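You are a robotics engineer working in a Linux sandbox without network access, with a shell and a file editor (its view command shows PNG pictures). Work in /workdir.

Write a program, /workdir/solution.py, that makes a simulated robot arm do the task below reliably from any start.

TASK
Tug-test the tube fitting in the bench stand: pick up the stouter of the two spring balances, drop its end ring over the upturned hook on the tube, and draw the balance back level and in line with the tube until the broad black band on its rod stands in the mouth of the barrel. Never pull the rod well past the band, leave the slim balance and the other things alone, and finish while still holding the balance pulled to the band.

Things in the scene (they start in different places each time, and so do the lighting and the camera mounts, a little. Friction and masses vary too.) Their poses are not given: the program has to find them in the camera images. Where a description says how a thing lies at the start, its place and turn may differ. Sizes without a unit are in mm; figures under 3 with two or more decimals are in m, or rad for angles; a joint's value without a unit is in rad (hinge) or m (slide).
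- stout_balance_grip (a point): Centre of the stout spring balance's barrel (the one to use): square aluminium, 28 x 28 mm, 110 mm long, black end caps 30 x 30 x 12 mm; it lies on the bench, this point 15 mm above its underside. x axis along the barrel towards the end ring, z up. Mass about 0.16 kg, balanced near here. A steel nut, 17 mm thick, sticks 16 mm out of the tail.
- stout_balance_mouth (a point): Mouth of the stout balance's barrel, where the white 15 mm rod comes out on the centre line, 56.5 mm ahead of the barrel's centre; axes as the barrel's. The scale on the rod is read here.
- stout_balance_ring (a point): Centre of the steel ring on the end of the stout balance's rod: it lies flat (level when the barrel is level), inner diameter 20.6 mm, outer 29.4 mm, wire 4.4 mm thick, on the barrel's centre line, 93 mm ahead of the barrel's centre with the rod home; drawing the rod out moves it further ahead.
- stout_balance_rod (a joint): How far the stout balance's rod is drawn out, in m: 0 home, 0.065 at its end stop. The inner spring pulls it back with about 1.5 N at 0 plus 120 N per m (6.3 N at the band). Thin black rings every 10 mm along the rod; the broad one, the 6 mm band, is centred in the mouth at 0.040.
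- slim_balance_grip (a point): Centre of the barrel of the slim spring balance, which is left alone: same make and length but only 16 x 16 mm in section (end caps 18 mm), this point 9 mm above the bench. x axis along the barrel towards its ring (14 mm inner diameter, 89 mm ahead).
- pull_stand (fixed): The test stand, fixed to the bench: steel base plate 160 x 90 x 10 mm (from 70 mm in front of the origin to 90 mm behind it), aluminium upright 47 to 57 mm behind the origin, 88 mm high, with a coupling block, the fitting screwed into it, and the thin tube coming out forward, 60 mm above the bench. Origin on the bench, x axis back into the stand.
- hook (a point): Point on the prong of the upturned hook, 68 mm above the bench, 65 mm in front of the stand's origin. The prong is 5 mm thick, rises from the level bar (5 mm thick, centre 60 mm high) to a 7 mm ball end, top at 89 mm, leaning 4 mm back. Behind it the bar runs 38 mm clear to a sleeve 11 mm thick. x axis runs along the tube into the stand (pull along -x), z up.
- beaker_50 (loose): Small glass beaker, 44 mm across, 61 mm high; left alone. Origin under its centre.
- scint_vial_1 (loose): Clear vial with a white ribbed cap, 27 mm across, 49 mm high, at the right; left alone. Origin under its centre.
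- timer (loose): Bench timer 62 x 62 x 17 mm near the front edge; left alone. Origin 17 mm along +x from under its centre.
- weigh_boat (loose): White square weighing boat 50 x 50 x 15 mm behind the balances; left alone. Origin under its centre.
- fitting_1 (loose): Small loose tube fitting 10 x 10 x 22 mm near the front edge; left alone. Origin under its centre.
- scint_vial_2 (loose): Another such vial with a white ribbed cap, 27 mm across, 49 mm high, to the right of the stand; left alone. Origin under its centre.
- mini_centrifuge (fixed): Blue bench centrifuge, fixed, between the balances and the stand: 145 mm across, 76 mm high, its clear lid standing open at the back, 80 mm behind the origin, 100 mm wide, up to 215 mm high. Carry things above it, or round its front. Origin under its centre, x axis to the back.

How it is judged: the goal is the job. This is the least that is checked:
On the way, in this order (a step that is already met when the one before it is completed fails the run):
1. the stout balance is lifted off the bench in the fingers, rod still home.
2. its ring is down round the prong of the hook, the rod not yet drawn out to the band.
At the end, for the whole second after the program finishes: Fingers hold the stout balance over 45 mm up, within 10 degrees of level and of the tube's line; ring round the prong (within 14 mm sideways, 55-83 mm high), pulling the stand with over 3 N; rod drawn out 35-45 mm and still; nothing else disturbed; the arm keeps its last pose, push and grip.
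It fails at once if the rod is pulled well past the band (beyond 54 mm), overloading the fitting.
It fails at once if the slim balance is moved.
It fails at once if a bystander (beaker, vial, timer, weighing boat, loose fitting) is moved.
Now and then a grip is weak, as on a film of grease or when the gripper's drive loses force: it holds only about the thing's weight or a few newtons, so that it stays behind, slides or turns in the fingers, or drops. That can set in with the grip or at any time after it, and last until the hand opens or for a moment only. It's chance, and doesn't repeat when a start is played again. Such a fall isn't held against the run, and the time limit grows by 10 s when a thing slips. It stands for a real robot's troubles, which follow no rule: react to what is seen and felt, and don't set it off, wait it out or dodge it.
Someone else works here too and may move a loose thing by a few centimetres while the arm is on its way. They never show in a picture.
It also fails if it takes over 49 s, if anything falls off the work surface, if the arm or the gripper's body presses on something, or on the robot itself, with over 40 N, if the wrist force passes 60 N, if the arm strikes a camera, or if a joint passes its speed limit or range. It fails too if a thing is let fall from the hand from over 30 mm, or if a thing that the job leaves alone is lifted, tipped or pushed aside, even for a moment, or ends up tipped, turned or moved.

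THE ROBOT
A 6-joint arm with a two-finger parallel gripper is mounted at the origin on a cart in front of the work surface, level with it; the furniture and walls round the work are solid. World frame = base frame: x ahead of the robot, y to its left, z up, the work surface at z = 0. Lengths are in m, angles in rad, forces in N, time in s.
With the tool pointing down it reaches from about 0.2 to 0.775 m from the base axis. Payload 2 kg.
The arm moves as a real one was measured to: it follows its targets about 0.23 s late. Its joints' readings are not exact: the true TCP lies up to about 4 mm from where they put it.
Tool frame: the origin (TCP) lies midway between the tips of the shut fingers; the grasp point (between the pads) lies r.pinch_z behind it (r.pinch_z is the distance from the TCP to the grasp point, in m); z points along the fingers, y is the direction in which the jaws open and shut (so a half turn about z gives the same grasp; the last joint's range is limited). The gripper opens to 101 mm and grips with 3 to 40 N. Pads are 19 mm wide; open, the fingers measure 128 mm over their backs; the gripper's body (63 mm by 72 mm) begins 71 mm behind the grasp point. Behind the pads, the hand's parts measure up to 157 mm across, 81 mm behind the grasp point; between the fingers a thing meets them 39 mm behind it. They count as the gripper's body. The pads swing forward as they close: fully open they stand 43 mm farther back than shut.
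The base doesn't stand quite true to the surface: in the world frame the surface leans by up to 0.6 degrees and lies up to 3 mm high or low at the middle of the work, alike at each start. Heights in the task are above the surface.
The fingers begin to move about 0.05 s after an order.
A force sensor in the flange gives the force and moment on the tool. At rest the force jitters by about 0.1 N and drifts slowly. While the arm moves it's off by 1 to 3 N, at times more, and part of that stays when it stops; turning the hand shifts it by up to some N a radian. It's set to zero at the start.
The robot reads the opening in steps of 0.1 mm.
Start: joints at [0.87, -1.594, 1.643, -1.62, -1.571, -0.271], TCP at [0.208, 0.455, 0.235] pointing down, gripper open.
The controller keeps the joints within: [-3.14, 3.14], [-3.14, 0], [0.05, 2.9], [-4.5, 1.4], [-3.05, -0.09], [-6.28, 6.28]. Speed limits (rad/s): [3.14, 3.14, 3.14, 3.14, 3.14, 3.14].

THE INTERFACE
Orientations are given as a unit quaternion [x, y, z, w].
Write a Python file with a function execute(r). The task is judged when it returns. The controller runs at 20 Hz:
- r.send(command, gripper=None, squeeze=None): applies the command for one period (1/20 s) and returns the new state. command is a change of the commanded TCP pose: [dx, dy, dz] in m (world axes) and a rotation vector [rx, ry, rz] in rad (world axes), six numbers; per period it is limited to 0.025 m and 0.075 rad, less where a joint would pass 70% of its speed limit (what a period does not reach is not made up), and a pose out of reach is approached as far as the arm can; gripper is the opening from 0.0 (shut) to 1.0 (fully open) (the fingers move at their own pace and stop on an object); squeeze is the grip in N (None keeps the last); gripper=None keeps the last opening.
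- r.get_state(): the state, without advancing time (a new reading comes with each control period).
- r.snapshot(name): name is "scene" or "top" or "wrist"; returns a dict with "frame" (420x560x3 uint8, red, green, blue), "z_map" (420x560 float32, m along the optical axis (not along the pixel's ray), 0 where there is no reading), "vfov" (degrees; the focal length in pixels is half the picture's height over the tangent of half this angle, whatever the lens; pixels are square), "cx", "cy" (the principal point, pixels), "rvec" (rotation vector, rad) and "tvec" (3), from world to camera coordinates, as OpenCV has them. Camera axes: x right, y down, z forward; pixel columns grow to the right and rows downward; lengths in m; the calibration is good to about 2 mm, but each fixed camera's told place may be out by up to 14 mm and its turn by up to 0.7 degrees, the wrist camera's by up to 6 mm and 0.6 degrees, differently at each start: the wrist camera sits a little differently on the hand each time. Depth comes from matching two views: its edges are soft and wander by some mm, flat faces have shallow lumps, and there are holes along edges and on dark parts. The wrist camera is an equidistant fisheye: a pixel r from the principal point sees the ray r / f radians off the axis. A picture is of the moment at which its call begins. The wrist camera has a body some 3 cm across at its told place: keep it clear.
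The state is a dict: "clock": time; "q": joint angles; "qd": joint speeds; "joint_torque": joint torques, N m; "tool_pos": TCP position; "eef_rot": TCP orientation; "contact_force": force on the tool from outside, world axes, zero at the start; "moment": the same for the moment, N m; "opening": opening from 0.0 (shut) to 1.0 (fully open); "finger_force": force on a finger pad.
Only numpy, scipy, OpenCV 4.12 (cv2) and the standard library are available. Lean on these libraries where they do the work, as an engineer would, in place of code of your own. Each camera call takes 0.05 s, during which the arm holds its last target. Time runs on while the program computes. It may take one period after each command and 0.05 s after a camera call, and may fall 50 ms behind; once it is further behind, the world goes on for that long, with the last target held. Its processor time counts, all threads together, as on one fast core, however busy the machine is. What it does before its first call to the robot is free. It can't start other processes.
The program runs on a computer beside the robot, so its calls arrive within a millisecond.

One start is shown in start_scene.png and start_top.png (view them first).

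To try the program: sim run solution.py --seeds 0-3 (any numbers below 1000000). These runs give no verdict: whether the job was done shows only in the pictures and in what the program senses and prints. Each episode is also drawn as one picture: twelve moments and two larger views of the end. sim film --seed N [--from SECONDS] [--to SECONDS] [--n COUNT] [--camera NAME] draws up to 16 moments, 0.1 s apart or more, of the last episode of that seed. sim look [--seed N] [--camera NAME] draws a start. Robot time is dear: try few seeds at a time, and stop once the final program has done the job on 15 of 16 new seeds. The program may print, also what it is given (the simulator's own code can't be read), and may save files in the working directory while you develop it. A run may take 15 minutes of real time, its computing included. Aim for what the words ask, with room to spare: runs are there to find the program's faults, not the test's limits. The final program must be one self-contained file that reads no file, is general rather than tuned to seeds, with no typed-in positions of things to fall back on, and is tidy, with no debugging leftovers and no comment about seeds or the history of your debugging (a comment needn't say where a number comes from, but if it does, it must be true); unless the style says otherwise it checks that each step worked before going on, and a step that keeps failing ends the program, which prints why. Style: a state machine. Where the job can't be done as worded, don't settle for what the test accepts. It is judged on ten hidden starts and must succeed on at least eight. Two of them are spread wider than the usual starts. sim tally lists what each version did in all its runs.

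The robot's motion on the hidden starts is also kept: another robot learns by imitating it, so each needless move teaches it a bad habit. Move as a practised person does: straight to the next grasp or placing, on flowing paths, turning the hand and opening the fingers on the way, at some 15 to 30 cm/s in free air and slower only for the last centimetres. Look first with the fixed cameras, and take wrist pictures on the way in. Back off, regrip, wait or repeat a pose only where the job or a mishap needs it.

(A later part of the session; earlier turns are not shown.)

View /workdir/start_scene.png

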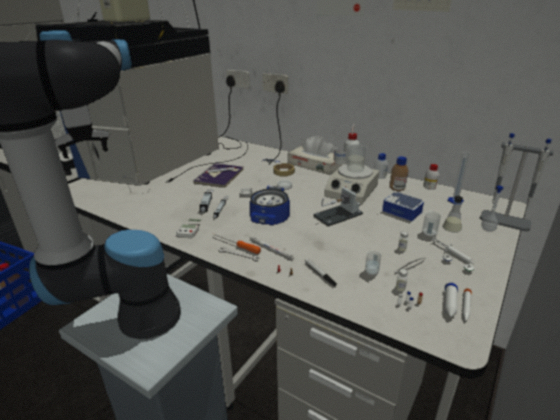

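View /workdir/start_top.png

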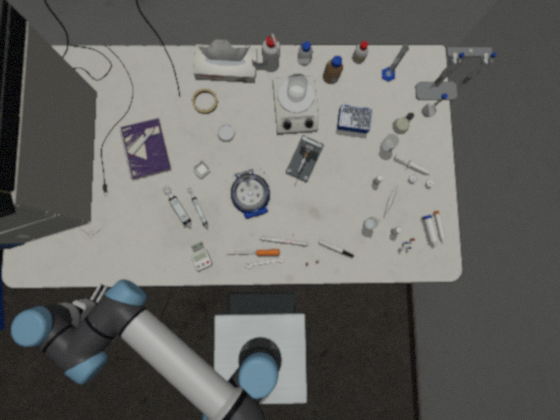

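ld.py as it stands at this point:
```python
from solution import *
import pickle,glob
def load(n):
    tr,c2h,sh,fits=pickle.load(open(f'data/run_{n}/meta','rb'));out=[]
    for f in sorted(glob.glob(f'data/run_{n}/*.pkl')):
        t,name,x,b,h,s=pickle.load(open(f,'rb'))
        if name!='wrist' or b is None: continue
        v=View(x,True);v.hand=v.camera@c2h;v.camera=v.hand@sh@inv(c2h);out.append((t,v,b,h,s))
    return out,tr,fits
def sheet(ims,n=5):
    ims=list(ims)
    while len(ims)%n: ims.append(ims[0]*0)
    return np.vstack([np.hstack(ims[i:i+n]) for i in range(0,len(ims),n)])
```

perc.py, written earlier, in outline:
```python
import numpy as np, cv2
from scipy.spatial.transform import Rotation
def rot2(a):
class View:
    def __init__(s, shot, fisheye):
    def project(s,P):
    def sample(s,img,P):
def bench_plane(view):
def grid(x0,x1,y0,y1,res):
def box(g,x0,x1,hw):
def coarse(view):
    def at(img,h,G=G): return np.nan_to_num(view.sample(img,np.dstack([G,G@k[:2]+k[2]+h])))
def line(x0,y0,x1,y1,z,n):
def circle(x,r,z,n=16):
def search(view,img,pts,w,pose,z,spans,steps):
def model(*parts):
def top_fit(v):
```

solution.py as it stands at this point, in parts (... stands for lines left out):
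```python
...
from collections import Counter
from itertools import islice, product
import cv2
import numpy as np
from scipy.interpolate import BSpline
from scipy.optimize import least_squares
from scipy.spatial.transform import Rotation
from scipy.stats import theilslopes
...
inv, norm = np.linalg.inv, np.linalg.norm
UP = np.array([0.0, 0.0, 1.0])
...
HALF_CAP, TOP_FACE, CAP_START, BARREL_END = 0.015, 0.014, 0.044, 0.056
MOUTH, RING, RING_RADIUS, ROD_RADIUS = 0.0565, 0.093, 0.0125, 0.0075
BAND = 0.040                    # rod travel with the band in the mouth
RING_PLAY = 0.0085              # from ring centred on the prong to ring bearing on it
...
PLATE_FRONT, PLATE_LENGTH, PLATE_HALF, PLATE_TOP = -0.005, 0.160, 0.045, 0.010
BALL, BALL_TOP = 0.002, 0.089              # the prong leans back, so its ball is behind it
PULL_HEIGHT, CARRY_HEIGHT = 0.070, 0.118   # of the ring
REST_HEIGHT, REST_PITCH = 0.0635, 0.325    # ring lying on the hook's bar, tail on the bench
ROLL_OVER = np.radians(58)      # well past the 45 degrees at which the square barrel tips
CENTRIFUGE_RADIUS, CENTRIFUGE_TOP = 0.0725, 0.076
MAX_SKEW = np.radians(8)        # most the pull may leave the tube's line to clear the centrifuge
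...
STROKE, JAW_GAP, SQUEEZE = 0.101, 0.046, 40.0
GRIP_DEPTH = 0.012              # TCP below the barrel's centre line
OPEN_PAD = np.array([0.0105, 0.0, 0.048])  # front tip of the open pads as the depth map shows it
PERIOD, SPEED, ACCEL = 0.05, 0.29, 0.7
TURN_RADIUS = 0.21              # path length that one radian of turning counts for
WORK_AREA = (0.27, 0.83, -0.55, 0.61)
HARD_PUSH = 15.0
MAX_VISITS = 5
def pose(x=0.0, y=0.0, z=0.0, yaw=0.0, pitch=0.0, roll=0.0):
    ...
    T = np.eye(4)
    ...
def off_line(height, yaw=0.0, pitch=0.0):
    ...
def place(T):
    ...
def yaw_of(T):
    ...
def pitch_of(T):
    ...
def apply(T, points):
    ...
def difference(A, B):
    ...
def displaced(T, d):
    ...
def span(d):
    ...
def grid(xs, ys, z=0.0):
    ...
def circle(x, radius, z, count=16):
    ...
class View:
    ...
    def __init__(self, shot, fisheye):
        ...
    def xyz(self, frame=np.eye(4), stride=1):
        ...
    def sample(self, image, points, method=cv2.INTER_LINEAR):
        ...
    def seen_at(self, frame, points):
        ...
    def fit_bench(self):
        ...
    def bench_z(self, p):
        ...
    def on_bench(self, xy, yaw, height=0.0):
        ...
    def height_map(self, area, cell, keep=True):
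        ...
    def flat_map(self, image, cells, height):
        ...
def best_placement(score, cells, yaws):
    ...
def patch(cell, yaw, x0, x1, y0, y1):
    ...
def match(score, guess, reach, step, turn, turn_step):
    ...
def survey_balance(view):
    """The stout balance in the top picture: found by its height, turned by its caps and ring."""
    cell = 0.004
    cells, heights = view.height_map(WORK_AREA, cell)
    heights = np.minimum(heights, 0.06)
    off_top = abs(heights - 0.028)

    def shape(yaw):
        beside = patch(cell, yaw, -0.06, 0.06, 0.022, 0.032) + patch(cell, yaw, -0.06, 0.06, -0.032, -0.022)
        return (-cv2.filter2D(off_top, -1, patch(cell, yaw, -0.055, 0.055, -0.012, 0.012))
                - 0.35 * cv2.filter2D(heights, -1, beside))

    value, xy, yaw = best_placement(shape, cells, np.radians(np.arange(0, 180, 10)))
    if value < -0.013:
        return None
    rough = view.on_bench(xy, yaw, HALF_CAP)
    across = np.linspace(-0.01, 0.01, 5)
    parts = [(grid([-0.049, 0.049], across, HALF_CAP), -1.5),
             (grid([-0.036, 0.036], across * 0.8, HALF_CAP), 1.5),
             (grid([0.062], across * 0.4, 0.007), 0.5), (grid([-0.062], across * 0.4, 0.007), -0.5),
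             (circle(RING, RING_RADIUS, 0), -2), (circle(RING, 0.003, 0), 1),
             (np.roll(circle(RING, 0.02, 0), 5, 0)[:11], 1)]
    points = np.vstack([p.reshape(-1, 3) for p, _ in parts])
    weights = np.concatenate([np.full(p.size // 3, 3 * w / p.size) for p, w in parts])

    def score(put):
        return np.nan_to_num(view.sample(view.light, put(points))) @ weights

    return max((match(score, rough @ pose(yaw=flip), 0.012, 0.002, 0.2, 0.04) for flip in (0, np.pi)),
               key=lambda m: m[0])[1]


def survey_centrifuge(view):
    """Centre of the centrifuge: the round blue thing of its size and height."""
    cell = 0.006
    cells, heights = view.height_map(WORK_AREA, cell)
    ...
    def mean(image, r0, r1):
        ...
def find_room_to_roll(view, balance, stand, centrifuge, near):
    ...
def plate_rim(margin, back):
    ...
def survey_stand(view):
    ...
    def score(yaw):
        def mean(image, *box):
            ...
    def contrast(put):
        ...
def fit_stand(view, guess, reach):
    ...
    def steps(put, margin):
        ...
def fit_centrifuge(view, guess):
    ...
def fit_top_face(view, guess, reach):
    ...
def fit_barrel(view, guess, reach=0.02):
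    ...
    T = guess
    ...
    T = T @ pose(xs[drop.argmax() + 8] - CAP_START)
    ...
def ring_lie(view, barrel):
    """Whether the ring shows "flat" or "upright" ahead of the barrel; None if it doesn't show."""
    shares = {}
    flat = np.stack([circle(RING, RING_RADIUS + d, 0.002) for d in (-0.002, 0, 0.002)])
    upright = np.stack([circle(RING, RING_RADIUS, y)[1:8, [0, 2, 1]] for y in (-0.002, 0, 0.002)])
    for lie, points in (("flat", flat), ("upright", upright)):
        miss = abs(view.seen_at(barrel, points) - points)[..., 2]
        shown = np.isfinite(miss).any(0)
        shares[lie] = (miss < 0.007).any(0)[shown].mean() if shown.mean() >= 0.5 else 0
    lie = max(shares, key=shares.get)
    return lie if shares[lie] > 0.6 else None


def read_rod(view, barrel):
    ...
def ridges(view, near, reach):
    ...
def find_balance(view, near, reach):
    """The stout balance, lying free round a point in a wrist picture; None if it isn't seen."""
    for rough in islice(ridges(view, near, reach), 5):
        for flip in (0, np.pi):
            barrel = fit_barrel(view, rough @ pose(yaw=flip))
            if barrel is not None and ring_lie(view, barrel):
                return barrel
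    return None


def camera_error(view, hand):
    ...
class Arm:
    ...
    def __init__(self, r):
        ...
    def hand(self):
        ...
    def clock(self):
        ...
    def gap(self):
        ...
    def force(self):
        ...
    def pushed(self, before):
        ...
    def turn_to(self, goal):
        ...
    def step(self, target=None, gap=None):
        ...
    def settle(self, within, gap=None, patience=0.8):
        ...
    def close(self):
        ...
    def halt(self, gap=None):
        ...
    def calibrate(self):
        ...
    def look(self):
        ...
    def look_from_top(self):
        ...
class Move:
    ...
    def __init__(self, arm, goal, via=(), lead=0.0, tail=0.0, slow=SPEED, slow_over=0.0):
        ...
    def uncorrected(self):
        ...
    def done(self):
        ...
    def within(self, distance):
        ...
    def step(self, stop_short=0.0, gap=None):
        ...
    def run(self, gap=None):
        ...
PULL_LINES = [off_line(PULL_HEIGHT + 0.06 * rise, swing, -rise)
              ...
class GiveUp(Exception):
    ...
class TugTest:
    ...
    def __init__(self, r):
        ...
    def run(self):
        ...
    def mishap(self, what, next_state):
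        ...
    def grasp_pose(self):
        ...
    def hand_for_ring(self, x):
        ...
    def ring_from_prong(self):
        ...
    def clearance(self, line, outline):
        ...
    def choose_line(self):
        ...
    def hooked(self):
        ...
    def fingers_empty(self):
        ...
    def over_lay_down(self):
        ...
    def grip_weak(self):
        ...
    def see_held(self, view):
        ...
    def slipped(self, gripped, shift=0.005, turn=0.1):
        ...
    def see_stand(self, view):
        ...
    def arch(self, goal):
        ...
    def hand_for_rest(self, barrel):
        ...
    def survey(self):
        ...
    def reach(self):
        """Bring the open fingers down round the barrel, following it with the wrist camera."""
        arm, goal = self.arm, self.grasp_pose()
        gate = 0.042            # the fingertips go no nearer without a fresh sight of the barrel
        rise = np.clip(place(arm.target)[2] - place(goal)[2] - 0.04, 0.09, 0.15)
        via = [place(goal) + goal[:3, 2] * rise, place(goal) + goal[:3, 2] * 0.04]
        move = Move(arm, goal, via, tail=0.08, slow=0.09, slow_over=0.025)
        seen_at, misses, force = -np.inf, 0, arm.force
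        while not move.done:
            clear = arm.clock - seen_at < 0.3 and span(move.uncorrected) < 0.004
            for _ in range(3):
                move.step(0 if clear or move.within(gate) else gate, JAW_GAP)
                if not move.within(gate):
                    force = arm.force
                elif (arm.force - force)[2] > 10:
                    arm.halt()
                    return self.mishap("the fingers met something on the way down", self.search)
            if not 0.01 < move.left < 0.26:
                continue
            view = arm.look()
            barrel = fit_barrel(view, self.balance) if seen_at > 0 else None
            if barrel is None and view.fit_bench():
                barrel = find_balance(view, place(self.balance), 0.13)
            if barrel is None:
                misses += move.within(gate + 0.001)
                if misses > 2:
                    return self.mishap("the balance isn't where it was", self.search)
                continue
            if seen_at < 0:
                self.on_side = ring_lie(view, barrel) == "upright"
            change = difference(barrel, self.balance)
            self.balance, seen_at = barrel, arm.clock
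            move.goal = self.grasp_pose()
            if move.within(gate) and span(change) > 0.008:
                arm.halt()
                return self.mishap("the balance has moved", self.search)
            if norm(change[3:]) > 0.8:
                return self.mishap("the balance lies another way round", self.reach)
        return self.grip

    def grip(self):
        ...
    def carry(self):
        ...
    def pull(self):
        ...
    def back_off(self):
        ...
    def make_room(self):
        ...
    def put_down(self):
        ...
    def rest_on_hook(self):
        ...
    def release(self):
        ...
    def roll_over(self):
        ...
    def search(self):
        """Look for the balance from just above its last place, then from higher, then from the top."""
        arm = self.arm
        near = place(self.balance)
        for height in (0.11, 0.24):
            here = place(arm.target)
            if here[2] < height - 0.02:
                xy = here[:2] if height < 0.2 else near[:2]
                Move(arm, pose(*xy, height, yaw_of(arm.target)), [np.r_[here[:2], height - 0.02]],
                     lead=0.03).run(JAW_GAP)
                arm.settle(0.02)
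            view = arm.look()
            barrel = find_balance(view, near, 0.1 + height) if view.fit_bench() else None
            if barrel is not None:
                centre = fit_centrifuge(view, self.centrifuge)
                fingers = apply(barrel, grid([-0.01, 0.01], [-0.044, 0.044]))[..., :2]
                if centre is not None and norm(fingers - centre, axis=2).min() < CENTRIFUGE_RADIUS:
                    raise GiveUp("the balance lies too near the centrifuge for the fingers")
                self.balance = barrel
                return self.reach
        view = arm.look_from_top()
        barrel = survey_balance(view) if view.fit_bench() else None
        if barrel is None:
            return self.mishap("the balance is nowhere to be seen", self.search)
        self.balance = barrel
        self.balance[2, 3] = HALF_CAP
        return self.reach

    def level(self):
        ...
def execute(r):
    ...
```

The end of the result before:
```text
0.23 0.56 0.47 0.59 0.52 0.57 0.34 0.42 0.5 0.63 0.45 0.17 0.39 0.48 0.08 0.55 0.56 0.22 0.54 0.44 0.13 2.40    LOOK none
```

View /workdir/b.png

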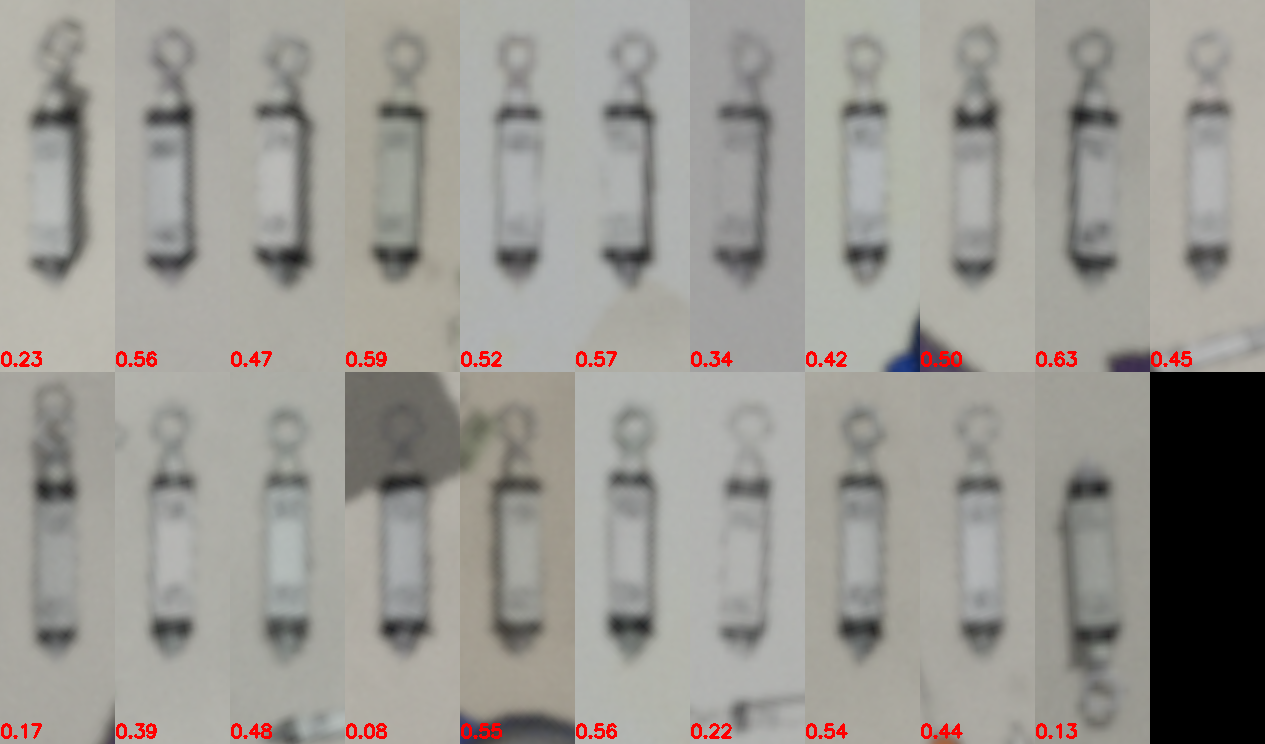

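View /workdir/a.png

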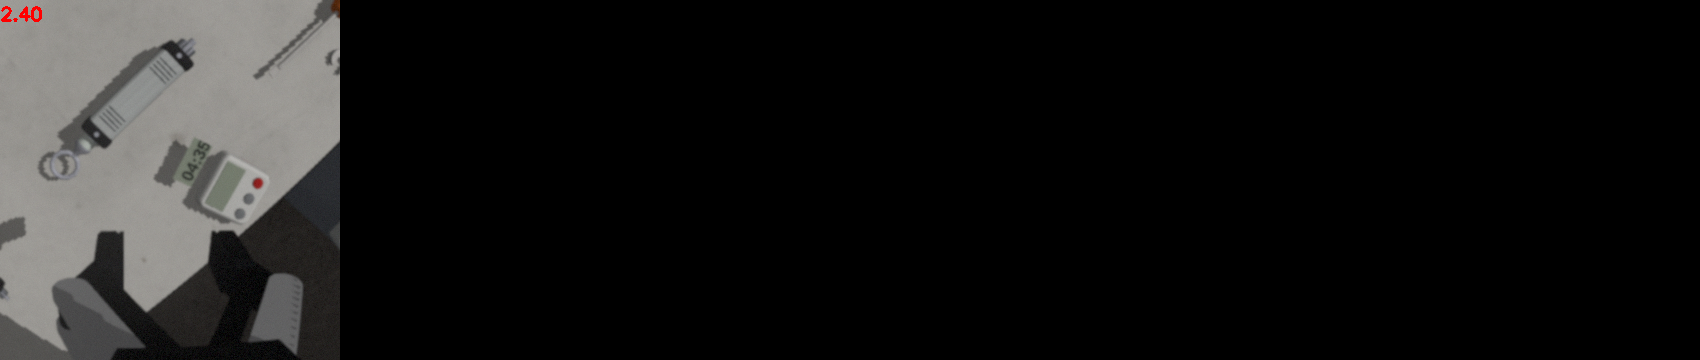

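```bash
cd /workdir; cat > v17.py <<'E'
from ld import *
shots=[pickle.load(open(f'data/start{k}.pkl','rb'))['top'] for k in range(18)]+[pickle.load(open(f'data/run_{n}/001.pkl','rb'))[2] for n in('5271','5371','5204')]
for k,x in enumerate(shots):
    v=View(x,False);v.fit_bench();b=survey_balance(v)
    if k==20:b=b@pose(yaw=np.pi)
    bh=cv2.morphologyEx(cv2.GaussianBlur(v.light,(0,0),.6),cv2.MORPH_BLACKHAT,np.ones((5,5)))
    o=[]
    for f in(0,np.pi):
        T=b@pose(yaw=f)
        z=apply(T,grid(np.arange(.078,.105,.002),np.arange(-.014,.0141,.002),-.005));z2=apply(T,grid(np.arange(.066,.09,.002),np.arange(-.008,.0081,.002),0))
        o+=[v.sample(bh,z).mean()*100,np.nanmean(np.clip(v.sample(v.height,z2),-.01,.025))*1e3]
    print(k,np.round(o,1))
E
python3 v17.py
```

```text
0 [6.2 7.6 0.2 1.6]
1 [9.8 8.8 0.2 1.1]
2 [7.  8.3 0.2 2.5]
3 [ 7.8 12.7  0.2  0.9]
4 [ 7.4  8.6  0.3 -1.1]
5 [ 7.5 12.1  0.5  2.3]
6 [ 6.5 11.5  0.2 -1.9]
7 [6.8 9.  0.2 0.4]
8 [7.9 7.6 0.2 9.2]
9 [9.1 8.2 0.3 0.5]
10 [ 5.1 10.9  1.1  3.9]
11 [5.4 6.  0.3 6.8]
12 [5.9 8.6 0.2 5.5]
13 [ 7.4  7.9  0.3 -1.9]
14 [ 5.   7.3  0.4 -0.2]
15 [7.3 9.2 0.1 2.7]
16 [ 9.   8.9  0.3 -3.1]
17 [ 3.9  4.5  1.2 -0.9]
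18 [ 8.4 10.1  0.2  2.3]
19 [5.1 8.8 0.2 5. ]
20 [8.1 7.3 0.3 1.4]
```

```bash
cd /workdir; python3 - <<'E'
s=open('solution.py').read()
def rep(a,b):
    global s
    assert s.count(a)==1,a
    s=s.replace(a,b)
rep("""    return max((match(score, rough @ pose(yaw=flip), 0.012, 0.002, 0.2, 0.04) for flip in (0, np.pi)),
               key=lambda m: m[0])[1]
""","""    # The ring is hardly darker than the bench, but its end shows thin dark lines and some height.
    lines = cv2.morphologyEx(cv2.GaussianBlur(view.light, (0, 0), 0.6), cv2.MORPH_BLACKHAT, np.ones((5, 5)))
    ring = grid(np.arange(0.078, 0.105, 0.002), np.arange(-0.014, 0.015, 0.002), -0.005)
    neck = grid(np.arange(0.066, 0.09, 0.002), np.arange(-0.008, 0.009, 0.002))
    options = []
    for flip in (0, np.pi):
        value, T = match(score, rough @ pose(yaw=flip), 0.012, 0.002, 0.2, 0.04)
        raised = np.nan_to_num(view.sample(view.height, apply(T, neck))).clip(-0.01, 0.025)
        options.append((value + 25 * view.sample(lines, apply(T, ring)).mean() + 60 * raised.mean(), T))
    return max(options, key=lambda option: option[0])[1]
""")
rep('''    shares = {}
    flat =''','''    beside = grid(RING + np.linspace(-0.01, 0.01, 5), [-0.023, 0.023])
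    if (view.seen_at(barrel, beside)[..., 2] > -0.007).mean() > 0.6:
        return None             # that end points into the bench
    shares = {}
    flat =''')
open('solution.py','w').write(s)
E
cat > v18.py <<'E'
from ld import *
import perc
shots=[pickle.load(open(f'data/start{k}.pkl','rb'))['top'] for k in range(18)]+[pickle.load(open(f'data/run_{n}/001.pkl','rb'))[2] for n in('5271','5371','5204')]
for x in shots:
    v=View(x,False);v.fit_bench();b=survey_balance(v);b0=perc.top_fit(perc.View(x,False))[0];print(round((yaw_of(b)-b0[2]+np.pi)%(2*np.pi)-np.pi,2),end=' ')
print(yaw_of(b))
for n,t0,t1 in(('5271',8.6,15),('5371',10.8,16),('5204',12,14.3),('4977',9,10)):
    o,tr,f=load(n)
    for t,v,b,h,s in o:
        if t0<t<t1 and v.fit_bench():
            T=find_balance(v,place(b),.15)
            print(n,round(t,2),round(v.hand[2,3],3),None if T is None else ((place(inv(s)@T@pose(RING))*1e3).round(),round(yaw_of(inv(s)@T),2),round(pitch_of(T),2),ring_lie(v,T)))
E
python3 v18.py
```

```text
0.0 0.0 0.0 0.04 0.0 0.0 0.04 0.0 0.04 0.0 0.0 0.04 0.0 0.0 0.0 0.0 0.0 0.04 0.04 0.0 -3.14 1.5307963267948965
5271 8.75 0.071 (array([-2., -0., 62.]), np.float64(-0.05), np.float64(0.23), 'flat')
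5271 9.3 0.096 (array([-1., -0., 62.]), np.float64(-0.05), np.float64(0.23), 'flat')
5271 9.5 0.107 (array([-2., -1., 62.]), np.float64(-0.06), np.float64(0.23), 'flat')
5271 11.35 0.089 None
5271 11.55 0.086 None
5271 11.75 0.083 None
5271 11.95 0.08 (array([-3.,  0., 62.]), np.float64(-0.06), np.float64(0.22), 'flat')
5271 13.65 0.096 (array([-2., -0., 62.]), np.float64(-0.07), np.float64(0.22), 'flat')
5271 13.85 0.092 (array([-2., -0., 62.]), np.float64(-0.08), np.float64(0.23), 'flat')
5271 14.05 0.089 (array([-2.,  0., 63.]), np.float64(-0.07), np.float64(0.23), 'flat')
5271 14.25 0.085 (array([-2., -0., 63.]), np.float64(-0.07), np.float64(0.23), 'flat')
5271 14.45 0.081 (array([-2., -0., 62.]), np.float64(-0.06), np.float64(0.23), 'flat')
5271 14.65 0.077 (array([-2., -2., 62.]), np.float64(-0.08), np.float64(0.23), 'flat')
5271 14.85 0.069 (array([-2., -2., 62.]), np.float64(-0.07), np.float64(0.22), 'flat')
5371 10.9 0.06 (array([-0.,  1., 61.]), np.float64(0.16), np.float64(0.33), 'flat')
5371 11.45 0.091 (array([ 0.,  1., 61.]), np.float64(0.16), np.float64(0.33), 'flat')
5371 13.45 0.084 (array([-11.,   4.,  57.]), np.float64(0.17), np.float64(0.32), 'upright')
5371 14.7 0.081 (array([-1.,  4., 61.]), np.float64(0.16), np.float64(0.32), 'flat')
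5371 14.9 0.077 (array([-1.,  4., 62.]), np.float64(0.17), np.float64(0.33), 'flat')
5371 15.1 0.074 (array([-1.,  3., 61.]), np.float64(0.16), np.float64(0.33), 'flat')
5371 15.3 0.071 (array([-1.,  3., 62.]), np.float64(0.17), np.float64(0.33), 'flat')
5371 15.5 0.068 (array([-1.,  2., 62.]), np.float64(0.16), np.float64(0.33), 'flat')
5371 15.7 0.063 (array([-1.,  2., 62.]), np.float64(0.16), np.float64(0.33), 'flat')
5371 15.9 0.057 (array([-1.,  1., 61.]), np.float64(0.16), np.float64(0.33), 'flat')
5204 12.2 0.059 None
5204 12.8 0.095 (array([11., -2., 60.]), np.float64(-0.17), np.float64(0.31), 'flat')
5204 13.0 0.107 (array([11., -1., 61.]), np.float64(-0.16), np.float64(0.31), 'flat')
5204 13.2 0.107 (array([11., -2., 61.]), np.float64(-0.17), np.float64(0.31), 'flat')
5204 13.4 0.099 (array([11., -1., 61.]), np.float64(-0.16), np.float64(0.31), 'flat')
5204 13.6 0.084 (array([-164.,   27.,    3.]), np.float64(2.98), np.float64(-0.32), 'flat')
5204 13.8 0.065 (array([11., -2., 61.]), np.float64(-0.17), np.float64(0.32), 'flat')
5204 14.0 0.048 (array([11., -1., 61.]), np.float64(-0.16), np.float64(0.32), 'flat')
4977 9.5 0.065 (array([-5.,  5., 62.]), np.float64(-0.05), np.float64(0.33), 'flat')
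```

```bash
cd /workdir; python3 - <<'E'
s=open('solution.py').read()
def rep(a,b):
    global s
    assert s.count(a)==1,a
    s=s.replace(a,b)
rep('''    beside = grid(RING + np.linspace(-0.01, 0.01, 5), [-0.023, 0.023])
    if (view.seen_at(barrel, beside)[..., 2] > -0.007).mean() > 0.6:
        return None             # that end points into the bench
''','')
rep("""            if barrel is not None and ring_lie(view, barrel):
                return barrel
""","""            if barrel is None:
                continue
            ring = place(barrel @ pose(RING))
            if ring[2] > view.bench_z(ring) + 0.009 and ring_lie(view, barrel):    # not just the bench
                return barrel
""")
open('solution.py','w').write(s)
E
python3 v18.py | awk '{print $1,$2,$4,$5,$6,$7,$NF}' | tail -28;  cat > sp.py <<'E'
from ld import *
import sys
tr=pickle.load(open(f'data/run_{sys.argv[1]}/meta','rb'))[0]
t=np.array([s['clock'] for T,s in tr]);M=np.array([s['tool_pos'] for T,s in tr]);v=norm(np.diff(M,axis=0),axis=1)/np.diff(t)
print(' '.join('%d'%(x*100) for x in v))
E
python3 sp.py 5115; python3 sp.py 5311; sed -n '/^class Arm/,$p' solution.py
```

```text
5271 11.75 None    None
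5271 11.95 (array([-3., 0., 62.]), np.float64(-0.06), 'flat')
5271 13.65 (array([-2., -0., 62.]), np.float64(-0.07), 'flat')
5271 13.85 (array([-2., -0., 62.]), np.float64(-0.08), 'flat')
5271 14.05 (array([-2., 0., 63.]), np.float64(-0.07), 'flat')
5271 14.25 (array([-2., -0., 63.]), np.float64(-0.07), 'flat')
5271 14.45 (array([-2., -0., 62.]), np.float64(-0.06), 'flat')
5271 14.65 (array([-2., -2., 62.]), np.float64(-0.08), 'flat')
5271 14.85 (array([-2., -2., 62.]), np.float64(-0.07), 'flat')
5371 10.9 (array([-0., 1., 61.]), np.float64(0.16), 'flat')
5371 11.45 (array([ 0., 1., 61.]), 'flat')
5371 13.45 (array([-11., 4., 57.]), np.float64(0.17), 'upright')
5371 14.7 (array([-1., 4., 61.]), np.float64(0.16), 'flat')
5371 14.9 (array([-1., 4., 62.]), np.float64(0.17), 'flat')
5371 15.1 (array([-1., 3., 61.]), np.float64(0.16), 'flat')
5371 15.3 (array([-1., 3., 62.]), np.float64(0.17), 'flat')
5371 15.5 (array([-1., 2., 62.]), np.float64(0.16), 'flat')
5371 15.7 (array([-1., 2., 62.]), np.float64(0.16), 'flat')
5371 15.9 (array([-1., 1., 61.]), np.float64(0.16), 'flat')
5204 12.2 None    None
5204 12.8 (array([11., -2., 60.]), np.float64(-0.17), 'flat')
5204 13.0 (array([11., -1., 61.]), np.float64(-0.16), 'flat')
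5204 13.2 (array([11., -2., 61.]), np.float64(-0.17), 'flat')
5204 13.4 (array([11., -1., 61.]), np.float64(-0.16), 'flat')
5204 13.6 (array([11., -1., 61.]), np.float64(-0.16), 'flat')
5204 13.8 (array([11., -2., 61.]), np.float64(-0.17), 'flat')
5204 14.0 (array([11., -1., 61.]), np.float64(-0.16), 'flat')
4977 9.5 (array([-5., 5., 62.]), np.float64(-0.05), 'flat')
0 0 2 4 6 9 12 14 17 19 20 21 22 22 22 22 22 22 22 22 22 21 21 21 21 21 21 18 17 18 16 17 18 17 17 18 16 15 16 14 14 14 12 11 10 8 8 8 8 8 7 6 4 3 2 1 0 0 0 0 0 0 1 5 6 8 11 16 16 17 19 20 19 19 21 23 20 21 22 24 21 21 22 24 21 21 22 24 21 21 22 24 21 20 21 21 18 16 14 13 11 9 8 7 5 4 3 2 2 3 3 4 4 5 4 5 4 2 1 0 1 2 4 4 5 4 4 4 4 3 4 3 4 3 3 2 1 0 0 0 0 0
0 1 2 4 7 10 13 16 19 22 24 25 26 27 28 28 28 28 28 28 28 28 28 27 23 22 22 19 20 21 19 20 22 20 19 19 16 16 16 14 13 13 10 9 9 7 7 7 7 6 5 3 2 1 1 0 0 0 0 0 0 1 5 6 8 11 16 16 16 17 17 15 14 15 16 14 13 14 15 13 13 14 14 12 12 13 14 12 12 13 14 13 13 14 16 14 14 14 15 13 13 12 12 10 10 8 7 5 4 3 2 2 3 3 4 4 5 5 5 4 2 1 0 1 2 4 4 5 4 4 4 4 3 4 3 4 3 3 2 1 0 0 0 0 0 0 0
class Arm:
    """The robot in terms of hand poses."""

    def __init__(self, r):
        self.r = r
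        self.state = r.get_state()
        self.target = self.hand
        self.camera_to_hand = self.camera_shift = None

    @property
    def hand(self):
        T = np.eye(4)
        T[:3, :3] = Rotation.from_quat(self.state["eef_rot"]).as_matrix() * [1, -1, -1]
        T[:3, 3] = self.state["tool_pos"]
        return T

    @property
    def clock(self):
        return self.state["clock"]

    @property
    def gap(self):
        return self.state["opening"] * STROKE

    @property
    def force(self):
        return np.array(self.state["contact_force"])

    def pushed(self, before):
        """Has a hard push come on since the force read as given?"""
        return norm(self.force - before) > HARD_PUSH and norm(self.force) > norm(before)

    def turn_to(self, goal):
        """Rotation vector to the goal: the long way round if the short way winds up the wrist."""
        short = difference(goal, self.target)[3:]
        long = short * (1 - 2 * np.pi / max(norm(short), 1e-9))
        heading = self.state["q"][0] - self.state["q"][5]    # the hand's yaw, whole turns included
        return min((short, long), key=lambda turn: norm(turn) + abs(heading + turn[2]))

    def step(self, target=None, gap=None):
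        """Advance one period towards the target, within what the controller passes on in full."""
        d = difference(self.target if target is None else target, self.target)
        d /= max(1, norm(d[:3]) / 0.02, norm(d[3:]) / 0.074)
        self.target = displaced(self.target, d)
        self.state = self.r.send(d, gripper=None if gap is None else gap / STROKE, squeeze=SQUEEZE)

    def settle(self, within, gap=None, patience=0.8):
        """Let the lagging arm catch up with its target."""
        start = self.clock
        while span(difference(self.target, self.hand)) > within and self.clock < start + patience:
            self.step(gap=gap)

    def close(self):
        """Close the fingers until they stop."""
        start, gap = self.clock, np.inf
        while self.clock < start + 0.2 or (gap - self.gap > 0.0003 and self.clock < start + 1.5):
            gap = self.gap
            self.step(gap=0.0)

    def halt(self, gap=None):
        """Stop where the hand is now rather than where its target has run ahead to."""
        here = self.hand
        while span(difference(here, self.target)) > 1e-4:
            self.step(here, gap)

    def calibrate(self):
        view = View(self.r.snapshot("wrist"), True)
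        self.camera_to_hand = inv(view.camera) @ self.hand
        error = camera_error(view, self.hand)
        if error is not None:
            self.camera_shift = pose(*-error)
        return error is not None

    def look(self):
        """A wrist picture, with the hand's pose at that moment and the camera's error taken out."""
        view = View(self.r.snapshot("wrist"), True)
        view.hand = view.camera @ self.camera_to_hand
        view.camera = view.hand @ self.camera_shift @ inv(self.camera_to_hand)
        return view

    def look_from_top(self):
        return View(self.r.snapshot("top"), False)


class Move:
    """A smooth path from the arm's target to a goal that may be corrected on the way.

    The path is a spline shaped by the via points. The hand does its turning between the first
    `lead` and the last `tail` metres, and covers the last `slow_over` metres at `slow`.
    """

    def __init__(self, arm, goal, via=(), lead=0.0, tail=0.0, slow=SPEED, slow_over=0.0):
        self.arm, self.start, self.planned, self.goal = arm, arm.target, goal, goal
        points = np.array([place(self.start), *via, place(goal)])
        k = min(2, len(points) - 1)
        knots = np.r_[[0] * k, np.linspace(0, 1, len(points) - k + 1), [1] * k]
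        path = BSpline(knots, points, k)(np.linspace(0, 1, 200))
        run = np.r_[0, np.cumsum(norm(np.diff(path, axis=0), axis=1) + 1e-8)]
        lead, tail = min(lead, run[-1] * 0.4), min(tail, run[-1] * 0.45)
        u = np.clip((run - lead) / (run[-1] - lead - tail), 0, 1)
        turned = (u + u * u * (3 - 2 * u)) / 2
        self.offsets = np.c_[path - path[0], np.outer(turned, arm.turn_to(goal))]
        self.marks = np.r_[0, np.cumsum([span(d) + 1e-8 for d in np.diff(self.offsets, axis=0)])]
        self.slow, self.slow_over = slow, slow_over
        self.left, self.speed = self.marks[-1], 0.0
        self.correction, self.drift = np.zeros(6), np.zeros(6)

    @property
    def uncorrected(self):
        return difference(self.goal, self.planned) - self.correction

    @property
    def done(self):
        return self.left < 1e-5 and span(self.uncorrected) < 0.001

    def within(self, distance):
        return self.left < distance - 1e-4

    def step(self, stop_short=0.0, gap=None):
        """One period along the path, halting stop_short before its end."""
        room = max(self.left - stop_short, 0)
        brake = ACCEL * PERIOD
        self.speed = min(SPEED, self.speed + brake, room / PERIOD,
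                         np.sqrt(brake ** 2 / 4 + 2 * ACCEL * room) - brake / 2,
                         np.sqrt(self.slow ** 2 + ACCEL * max(self.left - self.slow_over, 0)))
        self.left -= self.speed * PERIOD
        wanted = 0.35 * self.uncorrected
        self.drift += 0.7 * (wanted / max(1, span(wanted) / 0.005) - self.drift)
        self.correction += self.drift
        offset = np.array([np.interp(self.marks[-1] - self.left, self.marks, o) for o in self.offsets.T])
        self.arm.step(displaced(displaced(self.start, offset), self.correction), gap)

    def run(self, gap=None):
        """Go all the way; False if the hand was stopped by a push."""
        force = self.arm.force
        while not self.done:
            self.step(gap=gap)
            if self.arm.pushed(force):
                self.arm.halt()
                return False
        return True


# ---------------------------------------------------------------- the job

# Lines of pull, the straightest first: swung sideways, or with the ring higher and the tail raised.
PULL_LINES = [off_line(PULL_HEIGHT + 0.06 * rise, swing, -rise)
              for swing, rise in sorted(product(np.radians(np.arange(-8, 8.1, 0.5)), np.radians([0, 3, 5])),
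                                        key=lambda angles: np.hypot(*angles))
              if np.hypot(swing, rise) <= MAX_SKEW]


class GiveUp(Exception):
    pass


class TugTest:
    """State machine: each state is a method that returns the next state, None when done."""

    def __init__(self, r):
        self.arm = Arm(r)
        self.balance = None      # latest pose of the balance in the world
        self.held = None         # ... and in the hand
        self.on_side = False     # after a fall it may lie with its ring upright
        self.lay_down = None     # where to lay it down if need be
        self.bench_z = None      # the bench's height where the balance first lay
        self.lean = None         # the side with room to roll it over there
        self.first_look = None   # top picture of the start, and the things found in it
        self.stand = None
        self.stand_fits = []
        self.centrifuge = None
        self.line = None         # the balance on the hook, in the stand's frame
        self.trouble = "none noted"

    def run(self):
        state, visits = self.survey, Counter()
        while state is not None:
            visits[state] += 1
            if visits[state] > MAX_VISITS:
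                raise GiveUp(f"'{state.__name__}' keeps failing; last trouble: {self.trouble}")
            print(f"{self.arm.clock:5.2f} s  {state.__name__}")
            state = state()

    def mishap(self, what, next_state):
        self.trouble = what
        print(f"{self.arm.clock:5.2f} s    {what}")
        return next_state

    # -- helpers

    def grasp_pose(self):
        return self.balance @ pose(z=-GRIP_DEPTH)

    def hand_for_ring(self, x):
        """Hand pose on the line of pull that puts the ring (rod home) x behind the prong."""
        return self.stand @ self.line @ pose(x) @ inv(self.held)

    def ring_from_prong(self):
        """Where the ring is, were the rod home: behind and left of the prong, above the bench."""
        return place(inv(self.stand) @ self.balance @ pose(RING))

    def clearance(self, line, outline):
        """Least distance from the centrifuge of points in the frame of a balance on the hook."""
        p = apply(self.stand @ line, outline)
        return np.maximum(norm(p[:, :2] - self.centrifuge, axis=1) - CENTRIFUGE_RADIUS,
                          p[:, 2] - place(self.stand)[2] - CENTRIFUGE_TOP).min()

    def choose_line(self):
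        """Pull in line with the tube, or as nearly so as keeps hand and barrel off the centrifuge."""
        travel = BAND + RING_PLAY
        barrel = grid(np.linspace(-BARREL_END - travel, BARREL_END, 20), [-HALF_CAP, HALF_CAP], -HALF_CAP)
        fingers = grid(np.linspace(-0.01 - travel, 0.01, 10), [-0.027, 0.027], 0.002 - GRIP_DEPTH)
        outline = np.vstack([barrel, fingers]).reshape(-1, 3)
        best = -np.inf
        for line in PULL_LINES:
            room = self.clearance(line, outline)
            if room > best:
                best, self.line = room, line
            if room > 0.004:
                break

    def hooked(self):
        x, y, z = self.ring_from_prong()
        return np.hypot(x, y) < 0.013 and 0.05 < z < 0.081

    def fingers_empty(self):
        return self.arm.gap < 0.012

    def over_lay_down(self):
        return norm(difference(self.arm.hand, self.lay_down)[:2]) < 0.03

    def grip_weak(self):
        return self.arm.state["finger_force"] < 0.4 * SQUEEZE

    def see_held(self, view):
        """Update the balance's pose in the world and in the hand; False if it isn't seen."""
        barrel = fit_barrel(view, view.hand @ self.held, 0.035)
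        if barrel is not None:
            self.balance, self.held = barrel, inv(view.hand) @ barrel
        return barrel is not None

    def slipped(self, gripped, shift=0.005, turn=0.1):
        change = difference(self.held, gripped)
        return norm(change[:3]) > shift or norm(change[3:]) > turn

    def see_stand(self, view):
        """Refine the places of the stand and the centrifuge, and with them the line of pull."""
        first = not self.stand_fits
        fit = fit_stand(view, self.stand, 0.04 if first else 0.008) if view.fit_bench() else None
        if fit is None:
            return
        if first:               # the top camera has misplaced both alike
            self.centrifuge = self.centrifuge + difference(fit, self.stand)[:2]
        self.stand_fits.append([*place(fit), yaw_of(fit)])
        self.stand = pose(*np.median(self.stand_fits[-3:], axis=0))
        centre = fit_centrifuge(view, self.centrifuge)
        if centre is not None:
            self.centrifuge = centre
        if len(self.stand_fits) <= 3:
            self.choose_line()

    def arch(self, goal):
        """Via points that rise, pass round the front of the centrifuge and come down on the goal."""
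        a, b = place(self.arm.target), place(goal)
        height = place(self.stand)[2] + CARRY_HEIGHT - place(self.held)[2]
        via = [a + UP * 0.02, np.r_[a[:2], height]] if a[2] < height - 0.03 else []
        x, y = self.centrifuge
        if (a[1] - y) * (b[1] - y) < 0:
            crossing = a[0] + (b[0] - a[0]) * (y - a[1]) / (b[1] - a[1])
            via.append(np.array([min(crossing, x - 0.15), y, height]))
        return via + [np.r_[b[:2], height], np.r_[b[:2], height - 0.02]]

    def hand_for_rest(self, barrel):
        """Hand pose, square to the barrel, that lays it down at the given pose."""
        x, _, z = place(inv(self.held))
        return barrel @ pose(x, 0, max(z, -GRIP_DEPTH) + 0.001)

    # -- states of the job

    def survey(self):
        """Find the balance, the stand and the centrifuge with the top camera."""
        if not self.arm.calibrate():
            return self.mishap("the wrist camera doesn't show the fingers", self.survey)
        view = self.arm.look_from_top()
        if not view.fit_bench():
            return self.mishap("the top camera doesn't show the bench", self.survey)
        found = {"stout balance": survey_balance(view), "stand": survey_stand(view),
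                 "centrifuge": survey_centrifuge(view)}
        for name, where in found.items():
            if where is None:
                return self.mishap(f"the {name} was not found", self.survey)
        self.balance, self.stand, self.centrifuge = found.values()
< truncated lines 323-334 >
...ve(arm, goal, via, tail=0.08, slow=0.09, slow_over=0.025)
        seen_at, misses, force = -np.inf, 0, arm.force
        while not move.done:
            clear = arm.clock - seen_at < 0.3 and span(move.uncorrected) < 0.004
            for _ in range(3):
                move.step(0 if clear or move.within(gate) else gate, JAW_GAP)
                if not move.within(gate):
                    force = arm.force
                elif (arm.force - force)[2] > 10:
                    arm.halt()
                    return self.mishap("the fingers met something on the way down", self.search)
            if not 0.01 < move.left < 0.26:
                continue
            view = arm.look()
            barrel = fit_barrel(view, self.balance) if seen_at > 0 else None
            if barrel is None and view.fit_bench():
                barrel = find_balance(view, place(self.balance), 0.13)
            if barrel is None:
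                misses += move.within(gate + 0.001)
                if misses > 2:
                    return self.mishap("the balance isn't where it was", self.search)
                continue
            if seen_at < 0:
                self.on_side = ring_lie(view, barrel) == "upright"
            change = difference(barrel, self.balance)
            self.balance, seen_at = barrel, arm.clock
            move.goal = self.grasp_pose()
            if move.within(gate) and span(change) > 0.008:
                arm.halt()
                return self.mishap("the balance has moved", self.search)
            if norm(change[3:]) > 0.8:
                return self.mishap("the balance lies another way round", self.reach)
        return self.grip

    def grip(self):
        """Close on the barrel and see how it sits in the fingers."""
        arm = self.arm
        arm.settle(0.005)
        arm.close()
        self.held = inv(arm.hand) @ self.balance
        if not (0.023 < arm.gap < 0.033 and self.see_held(arm.look())):
            return self.mishap("the fingers didn't close on the barrel", self.release)
        if self.grip_weak():
            return self.mishap("the grip is weak", self.release)
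        if self.bench_z is None:
            self.bench_z = place(self.balance)[2] - HALF_CAP
        if self.hooked():
            return self.level
        if self.on_side:
            return self.mishap("the balance lies on its side", self.make_room)
        self.lay_down = self.balance
        return self.carry

    def carry(self):
        """Lift the balance, take it to the stand and lower its ring over the prong."""
        arm, gripped = self.arm, self.held
        gate = BALL_TOP + 0.014 - PULL_HEIGHT    # the ring goes no lower until it is lined up
        goal = self.hand_for_ring(BALL)
        move = Move(arm, goal, self.arch(goal), lead=0.08, tail=0.09, slow=0.08, slow_over=gate + 0.01)
        misses, waits, force = 0, 0, arm.force
        while not move.done:
            for _ in range(2 if move.left < 0.12 else 4):
                aimed = len(self.stand_fits) >= 3 and norm(difference(move.goal, arm.hand)[:2]) < 0.004
                move.step(0 if aimed or move.within(gate) else gate)
                if self.fingers_empty():
                    return self.mishap("the balance slipped out of the fingers", self.release)
                if self.grip_weak() and self.over_lay_down():
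                    return self.mishap("the grip has gone weak", self.put_down)
                if not move.within(gate):
                    force = arm.force
                elif (arm.force - force)[2] > 7:
                    return self.mishap("the ring met something on the way down", self.back_off)
            view = arm.look()
            misses = 0 if self.see_held(view) else misses + 1
            # Once under way, a small slip is made up for by the hand's pose.
            limits = (0.005, 0.1) if self.over_lay_down() else (0.009, 0.25)
            if misses > 1 or self.slipped(gripped, *limits):
                return self.mishap("the balance is slipping in the fingers",
                                   self.rest_on_hook if self.hooked() else self.put_down)
            if move.left < 0.16 and not move.within(gate):
                self.see_stand(view)
            move.goal = self.hand_for_ring(BALL)
            waits += abs(move.left - gate) < 0.001
            if waits > 12:
                return self.mishap("the ring can't be lined up with the hook", self.back_off)
        arm.settle(0.005)
        if not (self.see_held(arm.look()) and self.hooked()):
            return self.mishap("the ring isn't down round the prong", self.back_off)
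        return self.pull

    def pull(self):
        """Draw the balance back until the rod's scale reads the band, and check that it stays."""
        arm, gripped, slack_force = self.arm, self.held, self.arm.force
        along = (self.stand @ self.line)[:3, 0]
        goal = self.hand_for_ring(-RING_PLAY - BAND)
        move = Move(arm, goal, slow=0.06, slow_over=0.03)
        start, misses, shifts, readings = arm.clock, 0, [], []
        while arm.clock < start + 5:
            for _ in range(2):
                move.step()
                if self.fingers_empty():
                    return self.mishap("the balance slipped out of the fingers", self.release)
                if self.grip_weak():
                    return self.mishap("the grip has gone weak", self.rest_on_hook)
                if (arm.force - slack_force) @ along > 12:
                    return self.mishap("the pull is too hard", self.rest_on_hook)
            view = arm.look()
            seen = self.see_held(view)
            if self.slipped(gripped):
                return self.mishap("the balance is slipping in the fingers", self.rest_on_hook)
            travel = read_rod(view, self.balance) if seen else None
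            if travel is None:
                misses += move.done or not seen
                if misses > 3:
                    return self.mishap("the rod isn't seen to come out",
                                       self.back_off if seen else self.rest_on_hook)
                continue
            shifts.append(difference(view.hand, goal)[:3] @ along + travel - BAND)
            move.goal = displaced(goal, np.r_[along * np.clip(np.median(shifts[-3:]), -0.01, 0.01), 0, 0, 0])
            readings.append(travel)
            last = np.array(readings[-3:])
            if move.done and len(last) == 3 and abs(last - BAND).max() < 0.0015 and np.ptp(last) < 0.0005:
                pull = (arm.force - slack_force) @ along
                skew = norm(difference(self.balance, self.stand)[3:])
                if pull < 3 or skew > MAX_SKEW + 0.02:
                    return self.mishap("the balance isn't pulling in line", self.rest_on_hook)
                print(f"Holding: rod out {travel * 1000:.1f} mm, pull {pull:.1f} N, "
                      f"{np.degrees(skew):.1f} degrees off the tube's line")
                return None
        return self.mishap("the band doesn't stay in the mouth", self.rest_on_hook)

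    # -- states after a mishap

    def back_off(self):
        """Lift the ring clear of the hook, to take aim afresh."""
        arm = self.arm
        arm.halt()
        rise = CARRY_HEIGHT - self.ring_from_prong()[2]
        Move(arm, pose(z=max(rise, 0.01)) @ arm.target, slow=0.1, slow_over=0.05).run()
        self.stand_fits = []
        if self.fingers_empty():
            return self.release
        return self.carry if self.see_held(arm.look()) else self.put_down

    def make_room(self):
        """Choose where to take a balance that lies on its side."""
        room = find_room_to_roll(*self.first_look, place(self.balance))
        if room is None:
            raise GiveUp("there is no room on the bench to roll the balance over")
        xy, self.lean = room
        self.lay_down = pose(*xy, self.bench_z + HALF_CAP)
        return self.put_down

    def put_down(self):
        """Lay the balance on the bench, to take hold of it afresh."""
        arm = self.arm
        goal = self.hand_for_rest(self.lay_down)
        if not self.over_lay_down():
            via = self.arch(goal)
        elif place(arm.hand @ self.held)[2] < place(self.lay_down)[2] + 0.012 and not self.on_side:
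            return self.release
        else:
            arm.halt()
            via = [np.r_[place(goal)[:2], place(arm.target)[2]]]
        move = Move(arm, goal, via, lead=0.08, tail=0.09, slow=0.07, slow_over=0.03)
        force = arm.force
        while not move.done:
            for _ in range(3):
                move.step()
                if self.fingers_empty():
                    return self.mishap("the balance slipped out of the fingers", self.release)
                if not move.within(0.05):
                    force = arm.force
                elif (arm.force - force)[2] > 8:    # on the bench already
                    return self.release
            if self.see_held(arm.look()):
                move.goal = self.hand_for_rest(self.lay_down)
        arm.settle(0.002)
        return self.release

    def rest_on_hook(self):
        """Slacken and lower the tail to the bench, the ring still on the hook, to grip afresh."""
        arm = self.arm
        arm.halt()
        arm.settle(0.001, patience=0.3)
        if self.fingers_empty():
            return self.release
        self.see_held(arm.look())
        outline = grid(np.linspace(-0.07, 0.02, 10), [0.0], -HALF_CAP)[:, 0]
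        swings = sorted(np.radians(np.arange(-30, 31, 3)), key=abs)
        swing = max(swings, key=lambda a: min(self.clearance(off_line(REST_HEIGHT, a), outline), 0.06))
        for line in (self.line, off_line(PULL_HEIGHT, swing), off_line(REST_HEIGHT, swing, REST_PITCH)):
            leg = self.hand_for_rest(self.stand @ line @ pose(-0.004))
            if not Move(arm, leg, slow=0.09, slow_over=0.1).run() or self.fingers_empty():
                break
        arm.settle(0.002)
        self.balance = arm.hand @ self.held
        lowest = place(self.balance @ pose(-BARREL_END, 0, -HALF_CAP))[2] - place(self.stand)[2]
        if lowest > 0.02 and not self.fingers_empty():
            return self.mishap("the tail won't come down to the bench", self.rest_on_hook)
        return self.release

    def release(self):
        """Open the fingers; if the barrel lies between or just below them, go straight back to it."""
        arm = self.arm
        arm.halt(JAW_GAP)
        start, force = arm.clock, arm.force
        while arm.gap < JAW_GAP - 0.002 and arm.clock < start + 1:
            arm.step(gap=JAW_GAP)
            if arm.pushed(force):
                arm.step(gap=arm.gap - 0.004)
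                break
        arm.settle(0.002)
        view = arm.look()
        barrel = fit_barrel(view, self.balance, 0.035)
        lie = None if barrel is None else ring_lie(view, barrel)
        if lie is None:
            return self.search
        self.balance, self.on_side = barrel, lie == "upright"
        off = inv(arm.target) @ self.grasp_pose()
        if abs(place(off)[1]) > 0.006 or abs(yaw_of(off)) > 0.15 or norm(place(off)) > 0.07:
            return self.search
        if self.on_side and self.lean and span(difference(barrel, self.lay_down)) < 0.02:
            return self.roll_over
        if not Move(arm, self.grasp_pose(), slow=0.08, slow_over=0.1).run():
            return self.mishap("the fingers met something on the way back", self.search)
        arm.settle(0.002)
        return self.grip

    def roll_over(self):
        """Pinch the upright ring, tip the barrel over its edge and let it settle on the next face."""
        arm, lean = self.arm, self.lean
        edge = pose(0, lean * HALF_CAP, -HALF_CAP)
        pinch = pose(RING + 0.008, 0, -0.003)
        self.lean = None
        if not Move(arm, self.balance @ pinch, slow=0.08, slow_over=0.03).run():
            return self.mishap("the fingers met something on the way to the ring", self.search)
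        arm.settle(0.002)
        arm.close()
        if not 0.0007 < arm.gap < 0.008:
            return self.mishap("the fingers didn't close on the ring", self.search)
        arc = [pose(z=0.002) @ self.balance @ edge @ pose(roll=-lean * angle) @ inv(edge) @ pinch
               for angle in np.linspace(0, ROLL_OVER, 5)]
        Move(arm, arc[-1], [place(T) for T in arc[1:-1]], slow=0.15, slow_over=0.3).run()
        arm.settle(0.003)
        # Coming upright as the jaws open lets the ring slide off the lower pad.
        self.balance = self.balance @ pose(0, 2 * lean * HALF_CAP)
        move = Move(arm, self.balance @ pose(RING + 0.008, lean * 0.002, 0.002), slow=0.17, slow_over=0.3)
        while not move.done:
            tilt = np.arcsin(abs(arm.hand[2, 1]))
            move.step(gap=np.interp(tilt, [0, ROLL_OVER], [0.06, 0.011]))
        Move(arm, self.balance @ pose(z=0.1), [place(arm.target) + UP * 0.08]).run(0.06)
        arm.settle(0.02)
        return self.search

    def search(self):
        """Look for the balance from just above its last place, then from higher, then from the top."""
        arm = self.arm
        near = place(self.balance)
        for height in (0.11, 0.24):
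            here = place(arm.target)
            if here[2] < height - 0.02:
                xy = here[:2] if height < 0.2 else near[:2]
                Move(arm, pose(*xy, height, yaw_of(arm.target)), [np.r_[here[:2], height - 0.02]],
                     lead=0.03).run(JAW_GAP)
                arm.settle(0.02)
            view = arm.look()
            barrel = find_balance(view, near, 0.1 + height) if view.fit_bench() else None
            if barrel is not None:
                centre = fit_centrifuge(view, self.centrifuge)
                fingers = apply(barrel, grid([-0.01, 0.01], [-0.044, 0.044]))[..., :2]
                if centre is not None and norm(fingers - centre, axis=2).min() < CENTRIFUGE_RADIUS:
                    raise GiveUp("the balance lies too near the centrifuge for the fingers")
                self.balance = barrel
                return self.reach
        view = arm.look_from_top()
        barrel = survey_balance(view) if view.fit_bench() else None
        if barrel is None:
            return self.mishap("the balance is nowhere to be seen", self.search)
        self.balance = barrel
        self.balance[2, 3] = HALF_CAP
        return self.reach

    def level(self):
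        """Raise the tail of the balance, gripped afresh on the hook, until it is level."""
        arm = self.arm
        goal = self.hand_for_ring(-0.002)
        gripped = self.held
        free = Move(arm, goal, slow=0.1, slow_over=0.1).run()
        arm.settle(0.004)
        if not (free and self.see_held(arm.look()) and self.hooked()) or self.slipped(gripped):
            return self.mishap("the balance didn't come level on the hook", self.rest_on_hook)
        return self.pull


def execute(r):
    try:
        TugTest(r).run()
    except GiveUp as reason:
        print(f"Stopped: {reason}")
```

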